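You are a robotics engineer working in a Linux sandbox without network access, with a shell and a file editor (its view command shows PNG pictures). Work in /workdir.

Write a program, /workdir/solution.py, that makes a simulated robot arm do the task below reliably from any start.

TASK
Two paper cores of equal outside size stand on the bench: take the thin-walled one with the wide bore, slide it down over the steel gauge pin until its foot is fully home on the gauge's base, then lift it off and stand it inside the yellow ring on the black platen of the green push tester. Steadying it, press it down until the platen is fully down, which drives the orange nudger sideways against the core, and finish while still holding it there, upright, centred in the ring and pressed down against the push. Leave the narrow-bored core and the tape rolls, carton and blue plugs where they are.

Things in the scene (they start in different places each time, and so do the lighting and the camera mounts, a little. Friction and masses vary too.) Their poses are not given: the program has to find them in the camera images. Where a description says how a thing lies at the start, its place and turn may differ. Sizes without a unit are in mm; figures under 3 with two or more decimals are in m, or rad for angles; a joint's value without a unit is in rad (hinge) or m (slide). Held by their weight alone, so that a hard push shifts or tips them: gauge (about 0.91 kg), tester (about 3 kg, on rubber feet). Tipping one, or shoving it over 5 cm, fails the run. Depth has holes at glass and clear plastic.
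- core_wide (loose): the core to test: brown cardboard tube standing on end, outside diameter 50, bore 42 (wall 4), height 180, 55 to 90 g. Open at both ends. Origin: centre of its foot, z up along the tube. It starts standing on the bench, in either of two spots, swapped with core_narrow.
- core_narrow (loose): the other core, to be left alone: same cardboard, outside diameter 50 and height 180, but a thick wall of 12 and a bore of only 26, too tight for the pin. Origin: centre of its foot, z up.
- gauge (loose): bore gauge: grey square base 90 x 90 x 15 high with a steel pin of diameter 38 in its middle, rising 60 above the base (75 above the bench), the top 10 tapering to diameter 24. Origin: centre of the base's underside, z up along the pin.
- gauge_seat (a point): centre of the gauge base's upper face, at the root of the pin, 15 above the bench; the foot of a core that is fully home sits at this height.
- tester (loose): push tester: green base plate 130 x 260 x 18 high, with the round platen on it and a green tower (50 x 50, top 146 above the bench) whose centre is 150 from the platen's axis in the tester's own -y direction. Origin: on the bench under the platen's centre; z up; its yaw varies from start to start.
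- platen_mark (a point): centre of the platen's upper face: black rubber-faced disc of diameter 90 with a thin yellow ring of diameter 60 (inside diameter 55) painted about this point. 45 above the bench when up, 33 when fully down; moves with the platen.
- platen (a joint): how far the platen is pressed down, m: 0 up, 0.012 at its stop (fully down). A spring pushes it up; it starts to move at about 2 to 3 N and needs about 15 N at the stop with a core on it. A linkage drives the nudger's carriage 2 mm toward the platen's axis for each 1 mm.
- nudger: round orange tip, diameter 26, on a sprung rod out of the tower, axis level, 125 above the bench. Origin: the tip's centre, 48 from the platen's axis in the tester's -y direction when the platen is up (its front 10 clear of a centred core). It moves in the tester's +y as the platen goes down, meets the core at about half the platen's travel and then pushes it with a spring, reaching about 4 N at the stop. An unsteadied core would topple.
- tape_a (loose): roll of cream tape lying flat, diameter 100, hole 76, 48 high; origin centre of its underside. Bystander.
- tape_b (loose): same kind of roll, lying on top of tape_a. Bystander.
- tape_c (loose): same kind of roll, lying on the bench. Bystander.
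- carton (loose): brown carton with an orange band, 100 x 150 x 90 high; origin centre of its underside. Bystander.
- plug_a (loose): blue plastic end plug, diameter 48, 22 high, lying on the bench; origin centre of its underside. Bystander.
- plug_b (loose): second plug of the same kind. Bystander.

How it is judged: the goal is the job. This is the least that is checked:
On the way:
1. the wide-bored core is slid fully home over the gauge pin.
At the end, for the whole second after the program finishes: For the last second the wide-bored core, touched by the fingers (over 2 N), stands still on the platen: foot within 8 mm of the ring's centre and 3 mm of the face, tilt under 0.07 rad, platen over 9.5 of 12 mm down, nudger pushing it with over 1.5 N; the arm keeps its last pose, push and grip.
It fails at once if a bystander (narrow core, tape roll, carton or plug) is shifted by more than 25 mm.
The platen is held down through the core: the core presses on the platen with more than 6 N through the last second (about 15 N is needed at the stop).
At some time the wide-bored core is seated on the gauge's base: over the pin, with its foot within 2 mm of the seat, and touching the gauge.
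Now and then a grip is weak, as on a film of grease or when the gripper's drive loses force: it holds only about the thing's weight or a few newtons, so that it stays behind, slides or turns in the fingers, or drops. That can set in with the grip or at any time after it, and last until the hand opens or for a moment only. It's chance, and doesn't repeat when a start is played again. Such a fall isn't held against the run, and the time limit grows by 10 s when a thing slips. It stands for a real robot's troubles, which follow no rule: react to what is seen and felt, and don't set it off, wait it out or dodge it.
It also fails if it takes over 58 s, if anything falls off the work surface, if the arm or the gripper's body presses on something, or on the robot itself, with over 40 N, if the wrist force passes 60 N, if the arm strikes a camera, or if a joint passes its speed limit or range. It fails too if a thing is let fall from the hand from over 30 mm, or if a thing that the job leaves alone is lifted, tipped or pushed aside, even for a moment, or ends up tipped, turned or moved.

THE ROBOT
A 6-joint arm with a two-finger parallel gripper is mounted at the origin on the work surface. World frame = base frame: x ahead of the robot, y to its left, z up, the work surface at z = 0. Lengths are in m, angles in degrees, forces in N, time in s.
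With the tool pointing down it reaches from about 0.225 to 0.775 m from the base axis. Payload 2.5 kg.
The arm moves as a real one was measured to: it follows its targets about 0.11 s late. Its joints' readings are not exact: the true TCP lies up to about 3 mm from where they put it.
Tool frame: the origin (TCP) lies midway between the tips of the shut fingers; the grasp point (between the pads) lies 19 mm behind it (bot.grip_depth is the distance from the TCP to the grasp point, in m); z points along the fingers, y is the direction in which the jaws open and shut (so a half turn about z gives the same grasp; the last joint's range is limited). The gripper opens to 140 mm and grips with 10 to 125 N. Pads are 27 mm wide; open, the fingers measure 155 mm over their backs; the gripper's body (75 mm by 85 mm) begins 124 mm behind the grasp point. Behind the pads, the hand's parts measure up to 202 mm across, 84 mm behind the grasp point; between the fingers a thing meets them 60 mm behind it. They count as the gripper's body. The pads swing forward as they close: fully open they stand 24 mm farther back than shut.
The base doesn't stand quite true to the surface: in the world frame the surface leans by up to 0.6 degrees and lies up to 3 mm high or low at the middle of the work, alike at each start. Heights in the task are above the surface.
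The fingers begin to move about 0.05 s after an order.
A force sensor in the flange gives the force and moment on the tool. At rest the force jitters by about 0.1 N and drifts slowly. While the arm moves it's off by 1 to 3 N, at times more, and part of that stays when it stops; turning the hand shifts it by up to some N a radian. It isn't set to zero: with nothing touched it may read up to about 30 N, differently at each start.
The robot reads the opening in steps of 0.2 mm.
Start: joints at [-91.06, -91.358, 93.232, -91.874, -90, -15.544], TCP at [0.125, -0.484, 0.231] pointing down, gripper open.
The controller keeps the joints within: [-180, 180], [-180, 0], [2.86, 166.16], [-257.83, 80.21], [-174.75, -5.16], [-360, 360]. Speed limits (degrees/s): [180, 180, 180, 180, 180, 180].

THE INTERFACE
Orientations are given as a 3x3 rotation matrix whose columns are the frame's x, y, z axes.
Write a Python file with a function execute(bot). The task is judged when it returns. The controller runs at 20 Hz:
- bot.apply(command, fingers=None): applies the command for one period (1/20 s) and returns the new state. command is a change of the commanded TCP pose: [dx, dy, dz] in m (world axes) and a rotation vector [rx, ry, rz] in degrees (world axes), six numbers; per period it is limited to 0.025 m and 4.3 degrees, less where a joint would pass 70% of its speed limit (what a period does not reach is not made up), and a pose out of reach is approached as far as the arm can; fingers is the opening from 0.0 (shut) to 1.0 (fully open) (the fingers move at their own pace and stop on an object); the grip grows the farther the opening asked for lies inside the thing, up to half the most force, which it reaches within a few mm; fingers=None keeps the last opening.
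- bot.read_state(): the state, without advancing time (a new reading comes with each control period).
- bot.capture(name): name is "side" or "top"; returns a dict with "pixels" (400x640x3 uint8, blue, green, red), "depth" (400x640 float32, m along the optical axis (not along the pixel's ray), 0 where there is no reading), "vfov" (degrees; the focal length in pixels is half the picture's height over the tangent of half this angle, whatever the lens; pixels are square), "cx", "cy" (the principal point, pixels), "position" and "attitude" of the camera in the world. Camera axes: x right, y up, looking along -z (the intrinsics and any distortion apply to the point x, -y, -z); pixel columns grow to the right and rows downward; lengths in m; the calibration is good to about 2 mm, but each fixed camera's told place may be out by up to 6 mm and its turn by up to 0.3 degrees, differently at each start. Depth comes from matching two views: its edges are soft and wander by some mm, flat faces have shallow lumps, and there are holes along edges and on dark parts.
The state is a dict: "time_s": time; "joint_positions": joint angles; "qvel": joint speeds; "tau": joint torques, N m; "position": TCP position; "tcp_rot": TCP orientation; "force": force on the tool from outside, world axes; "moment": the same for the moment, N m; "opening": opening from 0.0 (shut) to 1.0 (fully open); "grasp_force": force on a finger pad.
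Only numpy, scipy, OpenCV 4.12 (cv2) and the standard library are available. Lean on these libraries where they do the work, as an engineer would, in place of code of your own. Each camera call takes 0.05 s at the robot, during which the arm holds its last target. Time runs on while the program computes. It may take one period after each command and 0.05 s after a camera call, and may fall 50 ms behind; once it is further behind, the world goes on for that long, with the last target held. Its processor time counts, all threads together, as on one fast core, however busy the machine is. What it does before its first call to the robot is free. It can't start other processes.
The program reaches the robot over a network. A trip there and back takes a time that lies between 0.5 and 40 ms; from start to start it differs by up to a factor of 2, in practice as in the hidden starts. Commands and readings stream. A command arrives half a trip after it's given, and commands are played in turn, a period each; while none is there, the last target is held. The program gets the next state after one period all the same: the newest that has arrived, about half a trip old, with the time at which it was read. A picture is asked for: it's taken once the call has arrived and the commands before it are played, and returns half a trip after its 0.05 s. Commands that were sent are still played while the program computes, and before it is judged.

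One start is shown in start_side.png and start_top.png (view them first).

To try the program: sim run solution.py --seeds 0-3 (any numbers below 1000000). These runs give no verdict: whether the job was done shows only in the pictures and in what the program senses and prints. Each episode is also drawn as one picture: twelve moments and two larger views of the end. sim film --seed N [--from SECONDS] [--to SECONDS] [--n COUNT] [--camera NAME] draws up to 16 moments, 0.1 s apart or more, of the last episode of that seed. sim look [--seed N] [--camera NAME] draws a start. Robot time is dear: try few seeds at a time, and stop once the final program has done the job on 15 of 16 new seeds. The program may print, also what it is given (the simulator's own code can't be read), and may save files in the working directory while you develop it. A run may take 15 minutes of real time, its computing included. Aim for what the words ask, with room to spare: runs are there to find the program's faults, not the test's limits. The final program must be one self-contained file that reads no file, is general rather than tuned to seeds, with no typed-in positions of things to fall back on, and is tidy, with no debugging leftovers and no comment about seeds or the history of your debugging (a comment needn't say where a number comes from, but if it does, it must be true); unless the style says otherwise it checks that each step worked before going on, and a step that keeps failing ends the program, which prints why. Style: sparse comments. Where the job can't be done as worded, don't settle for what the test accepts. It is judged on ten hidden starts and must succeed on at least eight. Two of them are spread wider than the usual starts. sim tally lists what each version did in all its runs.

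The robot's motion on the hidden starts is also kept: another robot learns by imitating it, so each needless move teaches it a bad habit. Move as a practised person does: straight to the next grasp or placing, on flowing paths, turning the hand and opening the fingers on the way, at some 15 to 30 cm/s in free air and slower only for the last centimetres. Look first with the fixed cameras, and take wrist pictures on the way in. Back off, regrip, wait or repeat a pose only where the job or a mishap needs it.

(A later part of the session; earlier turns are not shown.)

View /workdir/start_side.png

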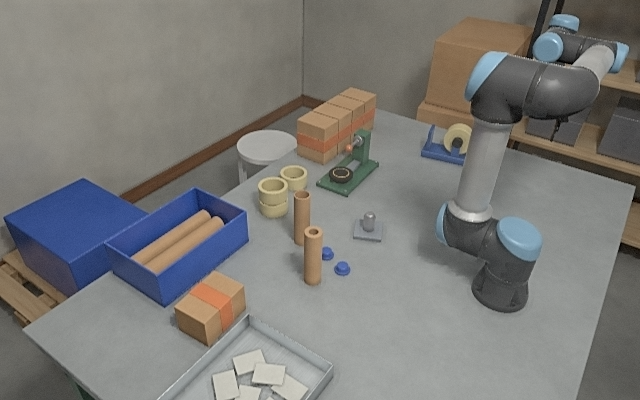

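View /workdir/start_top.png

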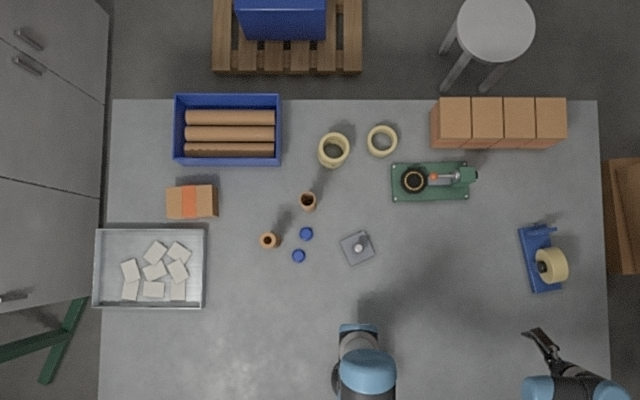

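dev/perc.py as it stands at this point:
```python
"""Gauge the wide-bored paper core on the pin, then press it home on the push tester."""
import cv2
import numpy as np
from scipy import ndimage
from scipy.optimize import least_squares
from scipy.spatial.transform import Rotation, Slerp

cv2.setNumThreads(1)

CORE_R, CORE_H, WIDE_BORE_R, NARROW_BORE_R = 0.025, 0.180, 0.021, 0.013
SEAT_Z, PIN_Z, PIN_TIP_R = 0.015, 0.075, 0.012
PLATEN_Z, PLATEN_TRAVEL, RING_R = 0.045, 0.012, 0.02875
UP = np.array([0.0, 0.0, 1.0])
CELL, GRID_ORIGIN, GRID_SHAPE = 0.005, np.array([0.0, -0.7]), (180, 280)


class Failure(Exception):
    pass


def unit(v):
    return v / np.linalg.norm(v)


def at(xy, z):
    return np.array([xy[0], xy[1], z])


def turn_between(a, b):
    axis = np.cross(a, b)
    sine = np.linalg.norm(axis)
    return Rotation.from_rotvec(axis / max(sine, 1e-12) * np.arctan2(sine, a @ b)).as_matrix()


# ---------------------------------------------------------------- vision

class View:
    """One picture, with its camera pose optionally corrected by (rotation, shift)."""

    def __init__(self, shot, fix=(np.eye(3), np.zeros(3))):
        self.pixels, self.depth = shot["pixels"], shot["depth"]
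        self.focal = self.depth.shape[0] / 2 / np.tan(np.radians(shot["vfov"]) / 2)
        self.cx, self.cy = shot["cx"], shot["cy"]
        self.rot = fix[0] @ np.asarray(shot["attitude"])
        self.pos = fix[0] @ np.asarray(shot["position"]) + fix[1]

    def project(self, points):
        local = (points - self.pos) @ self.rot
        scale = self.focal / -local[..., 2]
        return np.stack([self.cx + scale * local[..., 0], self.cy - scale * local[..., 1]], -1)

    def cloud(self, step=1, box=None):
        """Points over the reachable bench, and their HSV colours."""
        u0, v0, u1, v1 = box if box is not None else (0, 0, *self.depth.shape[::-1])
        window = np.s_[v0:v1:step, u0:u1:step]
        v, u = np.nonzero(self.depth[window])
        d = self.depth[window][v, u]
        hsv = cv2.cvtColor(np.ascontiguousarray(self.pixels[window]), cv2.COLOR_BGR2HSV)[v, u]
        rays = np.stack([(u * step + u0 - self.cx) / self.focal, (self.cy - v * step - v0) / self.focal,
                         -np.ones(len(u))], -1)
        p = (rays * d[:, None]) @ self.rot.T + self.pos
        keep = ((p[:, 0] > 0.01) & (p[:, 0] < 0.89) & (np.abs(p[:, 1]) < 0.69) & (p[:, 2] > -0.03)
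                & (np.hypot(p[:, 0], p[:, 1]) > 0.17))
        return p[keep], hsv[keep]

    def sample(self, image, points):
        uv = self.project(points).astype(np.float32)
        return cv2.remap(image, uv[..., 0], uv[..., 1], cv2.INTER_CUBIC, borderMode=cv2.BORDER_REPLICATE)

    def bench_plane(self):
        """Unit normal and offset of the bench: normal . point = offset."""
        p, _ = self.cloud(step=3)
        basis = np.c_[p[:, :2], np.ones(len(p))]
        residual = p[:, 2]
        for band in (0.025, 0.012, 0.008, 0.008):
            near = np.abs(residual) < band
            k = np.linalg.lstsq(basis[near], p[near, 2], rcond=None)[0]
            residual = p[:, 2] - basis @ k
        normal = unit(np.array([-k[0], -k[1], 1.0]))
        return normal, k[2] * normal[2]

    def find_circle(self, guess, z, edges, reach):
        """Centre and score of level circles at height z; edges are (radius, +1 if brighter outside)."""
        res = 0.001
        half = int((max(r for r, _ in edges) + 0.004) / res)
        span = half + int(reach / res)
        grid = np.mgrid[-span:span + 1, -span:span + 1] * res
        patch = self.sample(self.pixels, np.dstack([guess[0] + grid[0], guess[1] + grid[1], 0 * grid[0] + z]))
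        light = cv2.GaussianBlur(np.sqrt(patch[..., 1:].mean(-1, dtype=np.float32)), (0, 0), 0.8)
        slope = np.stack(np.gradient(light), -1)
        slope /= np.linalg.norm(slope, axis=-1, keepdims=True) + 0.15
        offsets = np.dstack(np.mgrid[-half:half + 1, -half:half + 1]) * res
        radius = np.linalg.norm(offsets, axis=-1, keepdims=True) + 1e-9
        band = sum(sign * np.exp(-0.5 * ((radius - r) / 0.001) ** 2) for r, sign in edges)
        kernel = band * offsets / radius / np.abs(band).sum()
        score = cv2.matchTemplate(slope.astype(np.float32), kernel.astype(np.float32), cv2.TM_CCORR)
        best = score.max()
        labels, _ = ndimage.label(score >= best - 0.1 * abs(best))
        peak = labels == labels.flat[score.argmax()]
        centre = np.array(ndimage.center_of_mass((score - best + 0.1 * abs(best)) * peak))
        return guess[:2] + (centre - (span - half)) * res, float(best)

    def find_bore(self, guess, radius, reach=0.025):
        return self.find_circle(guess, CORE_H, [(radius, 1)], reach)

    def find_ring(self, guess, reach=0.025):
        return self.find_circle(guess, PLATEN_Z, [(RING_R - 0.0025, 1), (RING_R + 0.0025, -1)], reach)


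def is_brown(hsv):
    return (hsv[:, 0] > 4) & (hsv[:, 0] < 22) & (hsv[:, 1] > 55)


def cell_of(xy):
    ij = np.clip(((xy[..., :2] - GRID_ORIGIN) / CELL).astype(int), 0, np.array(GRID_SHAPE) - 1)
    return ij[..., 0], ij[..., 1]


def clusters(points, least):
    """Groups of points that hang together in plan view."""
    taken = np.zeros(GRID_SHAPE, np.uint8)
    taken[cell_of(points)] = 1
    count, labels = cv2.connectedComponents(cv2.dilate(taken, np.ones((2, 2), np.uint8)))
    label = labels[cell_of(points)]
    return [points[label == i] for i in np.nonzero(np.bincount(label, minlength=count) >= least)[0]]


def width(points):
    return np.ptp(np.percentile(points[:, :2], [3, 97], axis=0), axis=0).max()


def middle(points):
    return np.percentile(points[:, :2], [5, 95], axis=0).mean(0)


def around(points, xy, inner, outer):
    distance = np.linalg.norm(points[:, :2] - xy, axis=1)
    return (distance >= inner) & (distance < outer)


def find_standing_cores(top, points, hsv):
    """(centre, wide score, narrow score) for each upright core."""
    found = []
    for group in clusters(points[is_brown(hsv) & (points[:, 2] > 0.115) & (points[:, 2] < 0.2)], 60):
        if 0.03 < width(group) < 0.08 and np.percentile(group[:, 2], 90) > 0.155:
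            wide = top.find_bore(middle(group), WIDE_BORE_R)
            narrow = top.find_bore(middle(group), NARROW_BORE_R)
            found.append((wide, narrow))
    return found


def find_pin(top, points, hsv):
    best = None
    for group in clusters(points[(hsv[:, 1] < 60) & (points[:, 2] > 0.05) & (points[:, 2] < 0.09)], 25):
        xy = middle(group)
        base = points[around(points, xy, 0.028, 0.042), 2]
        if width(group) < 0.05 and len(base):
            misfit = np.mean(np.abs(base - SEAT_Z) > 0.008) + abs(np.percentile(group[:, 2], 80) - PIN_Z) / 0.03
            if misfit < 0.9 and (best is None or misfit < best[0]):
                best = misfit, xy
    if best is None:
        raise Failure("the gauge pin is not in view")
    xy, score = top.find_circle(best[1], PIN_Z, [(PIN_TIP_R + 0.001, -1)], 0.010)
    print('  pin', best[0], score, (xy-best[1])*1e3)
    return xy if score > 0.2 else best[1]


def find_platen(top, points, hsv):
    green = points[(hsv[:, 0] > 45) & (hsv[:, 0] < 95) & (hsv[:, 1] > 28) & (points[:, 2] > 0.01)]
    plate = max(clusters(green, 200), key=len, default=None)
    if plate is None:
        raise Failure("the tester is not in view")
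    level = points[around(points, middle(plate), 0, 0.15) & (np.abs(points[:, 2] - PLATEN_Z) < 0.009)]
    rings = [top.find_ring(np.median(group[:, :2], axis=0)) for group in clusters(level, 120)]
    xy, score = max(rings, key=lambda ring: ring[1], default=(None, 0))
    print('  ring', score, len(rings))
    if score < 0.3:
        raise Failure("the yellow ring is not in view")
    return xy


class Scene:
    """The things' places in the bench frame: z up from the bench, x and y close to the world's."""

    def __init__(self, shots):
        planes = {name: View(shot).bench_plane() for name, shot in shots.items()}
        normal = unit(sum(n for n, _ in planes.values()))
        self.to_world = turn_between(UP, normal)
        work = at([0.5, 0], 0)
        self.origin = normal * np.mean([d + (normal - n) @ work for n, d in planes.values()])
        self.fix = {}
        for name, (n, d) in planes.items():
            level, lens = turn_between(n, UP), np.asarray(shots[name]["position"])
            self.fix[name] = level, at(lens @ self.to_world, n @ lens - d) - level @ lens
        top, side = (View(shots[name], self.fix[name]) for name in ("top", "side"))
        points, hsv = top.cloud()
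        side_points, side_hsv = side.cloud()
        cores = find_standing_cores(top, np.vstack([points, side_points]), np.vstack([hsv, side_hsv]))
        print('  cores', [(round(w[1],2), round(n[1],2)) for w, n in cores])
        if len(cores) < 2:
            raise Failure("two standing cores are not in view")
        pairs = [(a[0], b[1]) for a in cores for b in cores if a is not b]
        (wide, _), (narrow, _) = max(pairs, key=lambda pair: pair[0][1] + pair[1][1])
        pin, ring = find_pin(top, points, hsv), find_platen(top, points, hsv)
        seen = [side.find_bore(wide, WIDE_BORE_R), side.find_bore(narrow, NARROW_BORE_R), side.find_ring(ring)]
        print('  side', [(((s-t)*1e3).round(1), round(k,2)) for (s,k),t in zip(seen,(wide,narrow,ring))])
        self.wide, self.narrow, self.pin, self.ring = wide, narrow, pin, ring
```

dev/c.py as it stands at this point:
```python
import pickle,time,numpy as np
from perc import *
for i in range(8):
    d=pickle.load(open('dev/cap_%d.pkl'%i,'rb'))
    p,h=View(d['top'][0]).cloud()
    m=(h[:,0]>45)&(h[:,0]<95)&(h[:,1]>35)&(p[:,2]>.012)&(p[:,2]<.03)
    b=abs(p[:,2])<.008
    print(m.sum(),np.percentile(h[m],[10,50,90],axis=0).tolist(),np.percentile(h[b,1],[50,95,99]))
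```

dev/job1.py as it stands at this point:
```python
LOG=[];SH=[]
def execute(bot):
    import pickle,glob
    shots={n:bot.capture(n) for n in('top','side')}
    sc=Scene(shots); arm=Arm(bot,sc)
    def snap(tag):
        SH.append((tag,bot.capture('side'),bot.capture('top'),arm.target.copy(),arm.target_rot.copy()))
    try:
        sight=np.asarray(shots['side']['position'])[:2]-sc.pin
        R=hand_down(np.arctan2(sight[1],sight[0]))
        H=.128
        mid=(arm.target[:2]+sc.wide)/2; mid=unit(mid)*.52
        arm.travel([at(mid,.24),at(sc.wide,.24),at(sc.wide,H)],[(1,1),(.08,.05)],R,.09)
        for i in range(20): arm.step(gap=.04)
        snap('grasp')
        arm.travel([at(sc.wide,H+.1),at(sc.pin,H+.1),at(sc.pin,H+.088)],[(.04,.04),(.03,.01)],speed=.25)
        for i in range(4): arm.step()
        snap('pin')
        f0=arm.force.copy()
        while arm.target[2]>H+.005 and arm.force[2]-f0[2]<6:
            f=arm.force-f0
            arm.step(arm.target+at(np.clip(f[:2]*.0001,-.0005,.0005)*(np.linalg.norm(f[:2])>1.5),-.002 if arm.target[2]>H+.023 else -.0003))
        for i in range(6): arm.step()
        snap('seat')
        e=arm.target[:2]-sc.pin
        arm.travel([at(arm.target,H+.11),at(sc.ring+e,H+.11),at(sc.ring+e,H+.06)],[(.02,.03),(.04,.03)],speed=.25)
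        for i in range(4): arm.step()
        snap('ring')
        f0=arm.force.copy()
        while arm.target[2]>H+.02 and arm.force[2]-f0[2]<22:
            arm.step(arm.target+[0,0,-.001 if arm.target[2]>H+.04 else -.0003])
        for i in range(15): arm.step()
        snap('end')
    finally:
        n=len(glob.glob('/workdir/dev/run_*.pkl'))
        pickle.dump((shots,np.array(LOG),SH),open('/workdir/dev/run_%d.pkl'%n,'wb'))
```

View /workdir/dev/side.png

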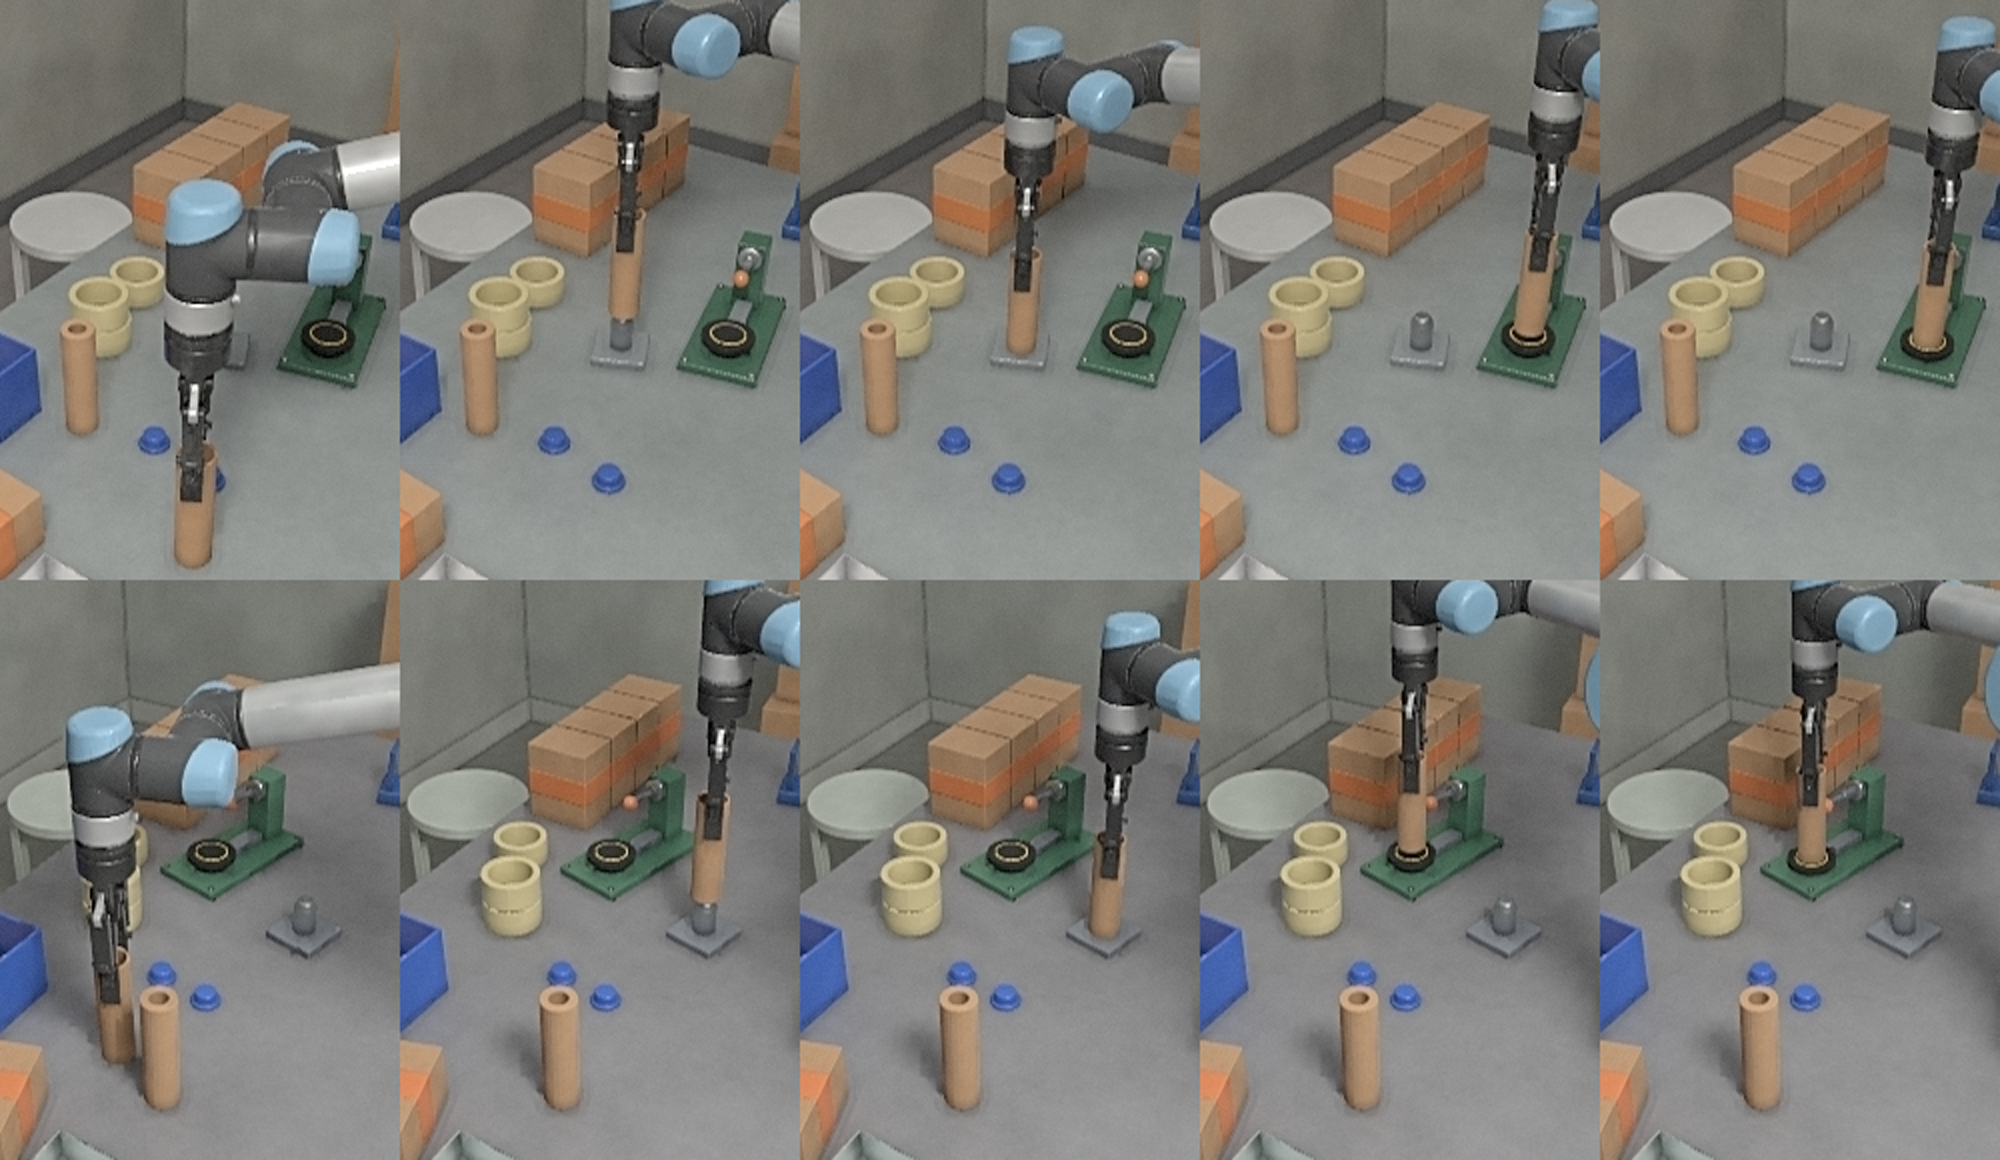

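```bash
cd /workdir; python3 - <<'E'
s=open('dev/perc.py').read()
s=s.replace('''        self.wide, self.narrow, self.pin, self.ring = wide, narrow, pin, ring
''','''        self.wide, self.narrow, self.pin, self.ring = wide, narrow, pin, ring
        a=np.array([wide,narrow,ring]); b=np.array([s for s,k in seen])
        da,db=a-a.mean(0),b-b.mean(0)
        ang=np.arctan2((db[:,0]*da[:,1]-db[:,1]*da[:,0]).sum(),(da*db).sum())
        R=Rotation.from_rotvec(UP*ang).as_matrix(); t=at(a.mean(0),0)-R@at(b.mean(0),0)
        print('  reg',np.degrees(ang).round(2),((b@R[:2,:2].T+t[:2]-a)*1e3).round(1).tolist())
        self.fix['side']=R@self.fix['side'][0],R@self.fix['side'][1]+t
''')
s+='''

def edge_offsets(view, tint, points, outward):
    """How far the cardboard's outline lies beyond each point, NaN where it can't be told."""
    steps = np.linspace(-0.009, 0.009, 19)
    profile = view.sample(tint, points[:, None] + steps[:, None] * outward)
    inside, outside = profile[:, :4].mean(1), profile[:, -4:].mean(1)
    cover = (profile[:, 3:-3] - outside[:, None]) / np.maximum(inside - outside, 1e-6)[:, None]
    offsets = np.clip(cover, 0, 1).sum(1) * 0.001 - 0.0065
    return np.where((inside > 0) & (outside < 0.4 * inside), offsets, np.nan)


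def fit_core(view, points, foot, axis, jaw):
    """Refine the foot and axis of a core that is square to the jaw direction."""
    across = np.cross(jaw, axis)
    def misfit(x):
        return np.linalg.norm(np.cross(points - foot - x[0] * across - x[1] * jaw, unit(axis + x[2] * across)), axis=1) - CORE_R
    x = least_squares(misfit, np.zeros(3), loss="soft_l1", f_scale=0.003, x_scale=[1, 1, 10], max_nfev=12).x
    points = points[np.abs(misfit(x)) < 0.008]
    foot, axis = foot + x[0] * across + x[1] * jaw, unit(axis + x[2] * across)
    foot = foot + axis * (np.percentile((points - foot) @ axis, 2) - 0.003)
    f0,a0=foot,axis
    blue, green, red = cv2.split(view.pixels.astype(np.float32))
    tint = TINT(red,green,blue)
    heights = np.linspace(0.006, 0.11, 24)
    for _ in range(3):
        side = unit(np.cross(axis, view.pos - foot))
        front = np.cross(side, axis)
        spine = foot + heights[:, None] * axis
        left, right = (edge_offsets(view, tint, spine + s * CORE_R * side, s * side) for s in (1, -1))
        shift = (left - right) / 2
        seen = np.isfinite(shift)
        if seen.sum() >= 8:
            lean, base = np.polyfit(heights[seen], shift[seen], 1)
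            foot, axis = foot + base * side, unit(axis + lean * side)
        arc = np.linspace(-0.6, 0.6, 9)[:, None]
        drop = edge_offsets(view, tint, foot + CORE_R * (np.cos(arc) * front + np.sin(arc) * side), -axis)
        if np.isfinite(drop).sum() >= 4:
            foot = foot - axis * np.nanmedian(drop)
    return foot, axis, f0, a0, seen.sum(), np.nanmean(left+right)
'''
open('dev/perc2.py','w').write(s)
E
cat > dev/t2.py <<'E'
import pickle,time,numpy as np,sys,io,contextlib
import perc2
from perc2 import *
np.set_printoptions(precision=1,suppress=True)
perc2.TINT=eval('lambda r,g,b:'+sys.argv[1])
def ev(tag,sc,shot,foot,jaw=None):
    v=View(shot,sc.fix['side']); p,h=v.cloud()
    w=unit(at(v.pos-foot,0)); l=np.cross(UP,w); jaw=w if jaw is None else jaw
    p=p[is_brown(h)&around(p,foot[:2],0,.045)&(p[:,2]>foot[2]-.02)&(p[:,2]<foot[2]+.16)]
    f,a,f0,a0,n,wd=fit_core(v,p,foot,UP,jaw); B=np.array([l,w,UP])
    print(tag,len(p),'depth',B@(f0-foot)*1e3,np.degrees(a0@l).round(1),'\t edge',B@(f-foot)*1e3,np.degrees(a@l).round(1),n,round(wd*1e3,1))
def mk(sh):
    o=io.StringIO()
    with contextlib.redirect_stdout(o): sc=Scene(sh)
    print(o.getvalue().splitlines()[-1]); return sc
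for i in range(8):
    d=pickle.load(open('dev/cap_%d.pkl'%i,'rb')); sc=mk({n:d[n][0] for n in('top','side')})
    ev('wide',sc,d['side'][1],at(sc.wide,0)); ev('narr',sc,d['side'][1],at(sc.narrow,0))
for i in range(2):
    sh,L,SH=pickle.load(open('dev/run_%d.pkl'%i,'rb')); sc=mk(sh)
    for tag,side,top,t,R in SH: ev(tag,sc,side,t-[0,0,.128],R[:,1])
E
python3 dev/t2.py 'r-g';python3 dev/t2.py '(r-g)/(r+g+b+30)' | grep -v reg
```

```text
  reg -0.44 [[1.5, -0.6], [-1.5, 0.6], [0.1, 0.0]]
wide 932 depth [ 0.5 -5.9  1.9] -0.6 	 edge [-0.6 -5.9  0.3] 0.0 24 -1.1
narr 708 depth [ 0.7 -5.1  0.2] 0.0 	 edge [ 1.  -5.1 -0.5] -0.0 24 -0.9
  reg 0.08 [[-0.4, -0.5], [0.5, -0.2], [-0.2, 0.7]]
wide 783 depth [ 0.2 -5.3 -0.2] -0.1 	 edge [ 0.2 -5.3 -0.3] -0.1 2 -2.2
narr 793 depth [-1.1 -4.8 -2.1] 0.1 	 edge [-1.  -4.8 -0.9] 1.2 17 -1.1
  reg -0.13 [[0.2, 0.2], [-0.2, 1.0], [0.1, -1.2]]
wide 536 depth [-1.3 -1.5  1.9] 0.3 	 edge [ 0.2 -1.5  1.2] 0.3 9 -1.7
narr 743 depth [-0.4 -2.9 -0.3] -0.5 	 edge [ 0.  -2.9 -0.3] -0.4 23 -0.5
  reg -0.02 [[-0.3, -0.3], [0.0, 1.2], [0.3, -0.9]]
wide 647 depth [-0.2 -3.8  2.4] 0.5 	 edge [ 0.8 -3.8  1.3] -0.0 24 -0.4
narr 680 depth [ 0.3 -2.9  2.7] -0.2 	 edge [-0.  -2.9  1.9] -0.1 24 -0.3
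  reg -0.44 [[-0.9, 0.4], [0.6, 0.1], [0.4, -0.5]]
wide 608 depth [ 3.9 -4.9  1.2] -0.6 	 edge [ 1.4 -4.9  1.2] -0.3 24 -0.7
narr 789 depth [-0.2 -3.9  0.5] -0.6 	 edge [-0.4 -3.9  0.1] 0.1 24 -0.8
  reg -0.62 [[0.3, 0.1], [-0.3, 0.6], [0.0, -0.7]]
wide 640 depth [-2.9 -4.2  4. ] 0.9 	 edge [-1.6 -4.2  1.9] -0.4 24 -0.0
narr 677 depth [ 0.4 -2.6  5. ] -0.3 	 edge [-0.6 -2.6  2.7] 0.1 24 -0.3
  reg 0.26 [[0.4, -0.7], [-0.1, 1.0], [-0.3, -0.2]]
wide 853 depth [ 0.  -3.5  1.1] -1.0 	 edge [-1.  -3.5 -0.1] -0.0 24 -0.5
narr 680 depth [-0.9 -2.   1.5] 0.4 	 edge [-0.6 -2.   1.5] 0.1 24 -1.0
  reg -0.14 [[-0.2, 0.3], [0.1, 0.7], [0.1, -0.9]]
wide 726 depth [-1.2 -1.6  2.4] 0.7 	 edge [-0.4 -1.6  1.7] -0.1 24 -0.0
narr 698 depth [ 0.9 -2.   3.6] 0.2 	 edge [ 0.1 -2.   2.5] -0.2 24 -0.2
  reg -0.42 [[1.4, -0.6], [-1.5, 0.5], [0.1, 0.0]]
grasp 724 depth [ 0.5 -4.   1.1] -0.6 	 edge [-0.1 -4.   0.1] -0.9 24 -0.6
pin 562 depth [-0.7 -4.  -6.1] 1.4 	 edge [ 1.1 -4.  -5.6] 0.4 24 -0.8
seat 520 depth [ 3.6 -2.4 -1.2] -1.3 	 edge [ 2.4 -2.4 -1.3] -0.5 24 -0.6
ring 653 depth [  2.6   0.  -18.4] -0.6 	 edge [  1.8   0.  -20.3] 0.0 24 -0.0
end 618 depth [-0.6  0.9 -2.9] 0.5 	 edge [ 0.3  0.9 -3.1] 0.8 24 0.1
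  reg 0.08 [[-0.3, -0.6], [0.6, -0.3], [-0.2, 0.9]]
grasp 629 depth [-2.  -1.8 -1.1] 0.9 	 edge [-2.  -1.8 -0.4] 0.9 0 nan
pin 515 depth [-5.6  1.2 -6.7] 3.0 	 edge [-2.8  1.3 -3.2] 0.6 24 -0.4
seat 505 depth [-1.2  0.1 -1.5] -0.3 	 edge [-1.9  0.1 -0.6] 0.1 24 -0.6
ring 547 depth [ -2.1   1.9 -17.4] 0.0 	 edge [ -1.9   1.9 -15.6] 0.8 10 -0.6
end 532 depth [-3.7 -0.3 -4.5] 0.9 	 edge [-3.1 -0.3 -4.9] 1.5 14 -0.2
wide 932 depth [ 0.5 -5.9  1.9] -0.6 	 edge [-0.6 -5.9 -1. ] 0.1 24 -0.6
narr 708 depth [ 0.7 -5.1  0.2] 0.0 	 edge [ 1.1 -5.1 -2. ] 0.0 24 -0.4
wide 783 depth [ 0.2 -5.3 -0.2] -0.1 	 edge [ 0.2 -5.3 -1.9] -0.1 2 -1.3
narr 793 depth [-1.1 -4.8 -2.1] 0.1 	 edge [-2.4 -4.8 -2.8] 1.2 15 0.9
wide 536 depth [-1.3 -1.5  1.9] 0.3 	 edge [-1.1 -1.5  0.3] 0.9 9 -2.2
narr 743 depth [-0.4 -2.9 -0.3] -0.5 	 edge [-0.  -2.9 -1.4] -0.6 24 -1.1
wide 647 depth [-0.2 -3.8  2.4] 0.5 	 edge [ 1.  -3.8  0.2] -0.3 24 -1.7
narr 680 depth [ 0.3 -2.9  2.7] -0.2 	 edge [ 0.1 -2.9  1.1] -0.3 24 -1.2
wide 608 depth [ 3.9 -4.9  1.2] -0.6 	 edge [ 1.1 -4.9  1.2] 0.6 24 0.5
narr 789 depth [-0.2 -3.9  0.5] -0.6 	 edge [-0.1 -3.9 -1. ] 0.3 24 0.2
wide 640 depth [-2.9 -4.2  4. ] 0.9 	 edge [-1.7 -4.2  1. ] -0.2 24 -0.7
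narr 677 depth [ 0.4 -2.6  5. ] -0.3 	 edge [-0.8 -2.6  1.5] 0.6 24 -1.0
wide 853 depth [ 0.  -3.5  1.1] -1.0 	 edge [-1.  -3.5 -1.1] -0.0 24 -1.4
narr 680 depth [-0.9 -2.   1.5] 0.4 	 edge [-1.  -2.   0.7] 0.3 24 -1.3
wide 726 depth [-1.2 -1.6  2.4] 0.7 	 edge [ 0.6 -1.6  1.1] -0.9 24 -1.5
narr 698 depth [ 0.9 -2.   3.6] 0.2 	 edge [ 0.2 -2.   0.6] -0.1 24 -2.0
grasp 724 depth [ 0.5 -4.   1.1] -0.6 	 edge [-0.8 -4.  -1. ] 0.5 24 -0.8
pin 562 depth [-0.7 -4.  -6.1] 1.4 	 edge [ 1.7 -3.9 -8.6] 0.2 24 0.2
seat 520 depth [ 3.6 -2.4 -1.2] -1.3 	 edge [ 2.2 -2.4 -2.7] 0.0 24 0.0
ring 653 depth [  2.6   0.  -18.4] -0.6 	 edge [  2.3   0.1 -13.3] -0.0 24 1.9
end 618 depth [-0.6  0.9 -2.9] 0.5 	 edge [ 0.2  0.9 -2.9] 1.1 23 2.2
grasp 629 depth [-2.  -1.8 -1.1] 0.9 	 edge [-2.  -1.8 -0.8] 0.9 6 -1.4
pin 515 depth [-5.6  1.2 -6.7] 3.0 	 edge [-3.2  1.3 -6.5] 0.5 24 0.2
seat 505 depth [-1.2  0.1 -1.5] -0.3 	 edge [-2.8  0.1 -0.8] 0.0 24 0.4
ring 547 depth [ -2.1   1.9 -17.4] 0.0 	 edge [ -2.1   1.9 -13.1] 0.0 7 2.3
end 532 depth [-3.7 -0.3 -4.5] 0.9 	 edge [-3.1 -0.3 -1.9] 0.3 8 1.2
/workdir/dev/perc2.py:253: RuntimeWarning: Mean of empty slice
  return foot, axis, f0, a0, seen.sum(), np.nanmean(left+right)
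```

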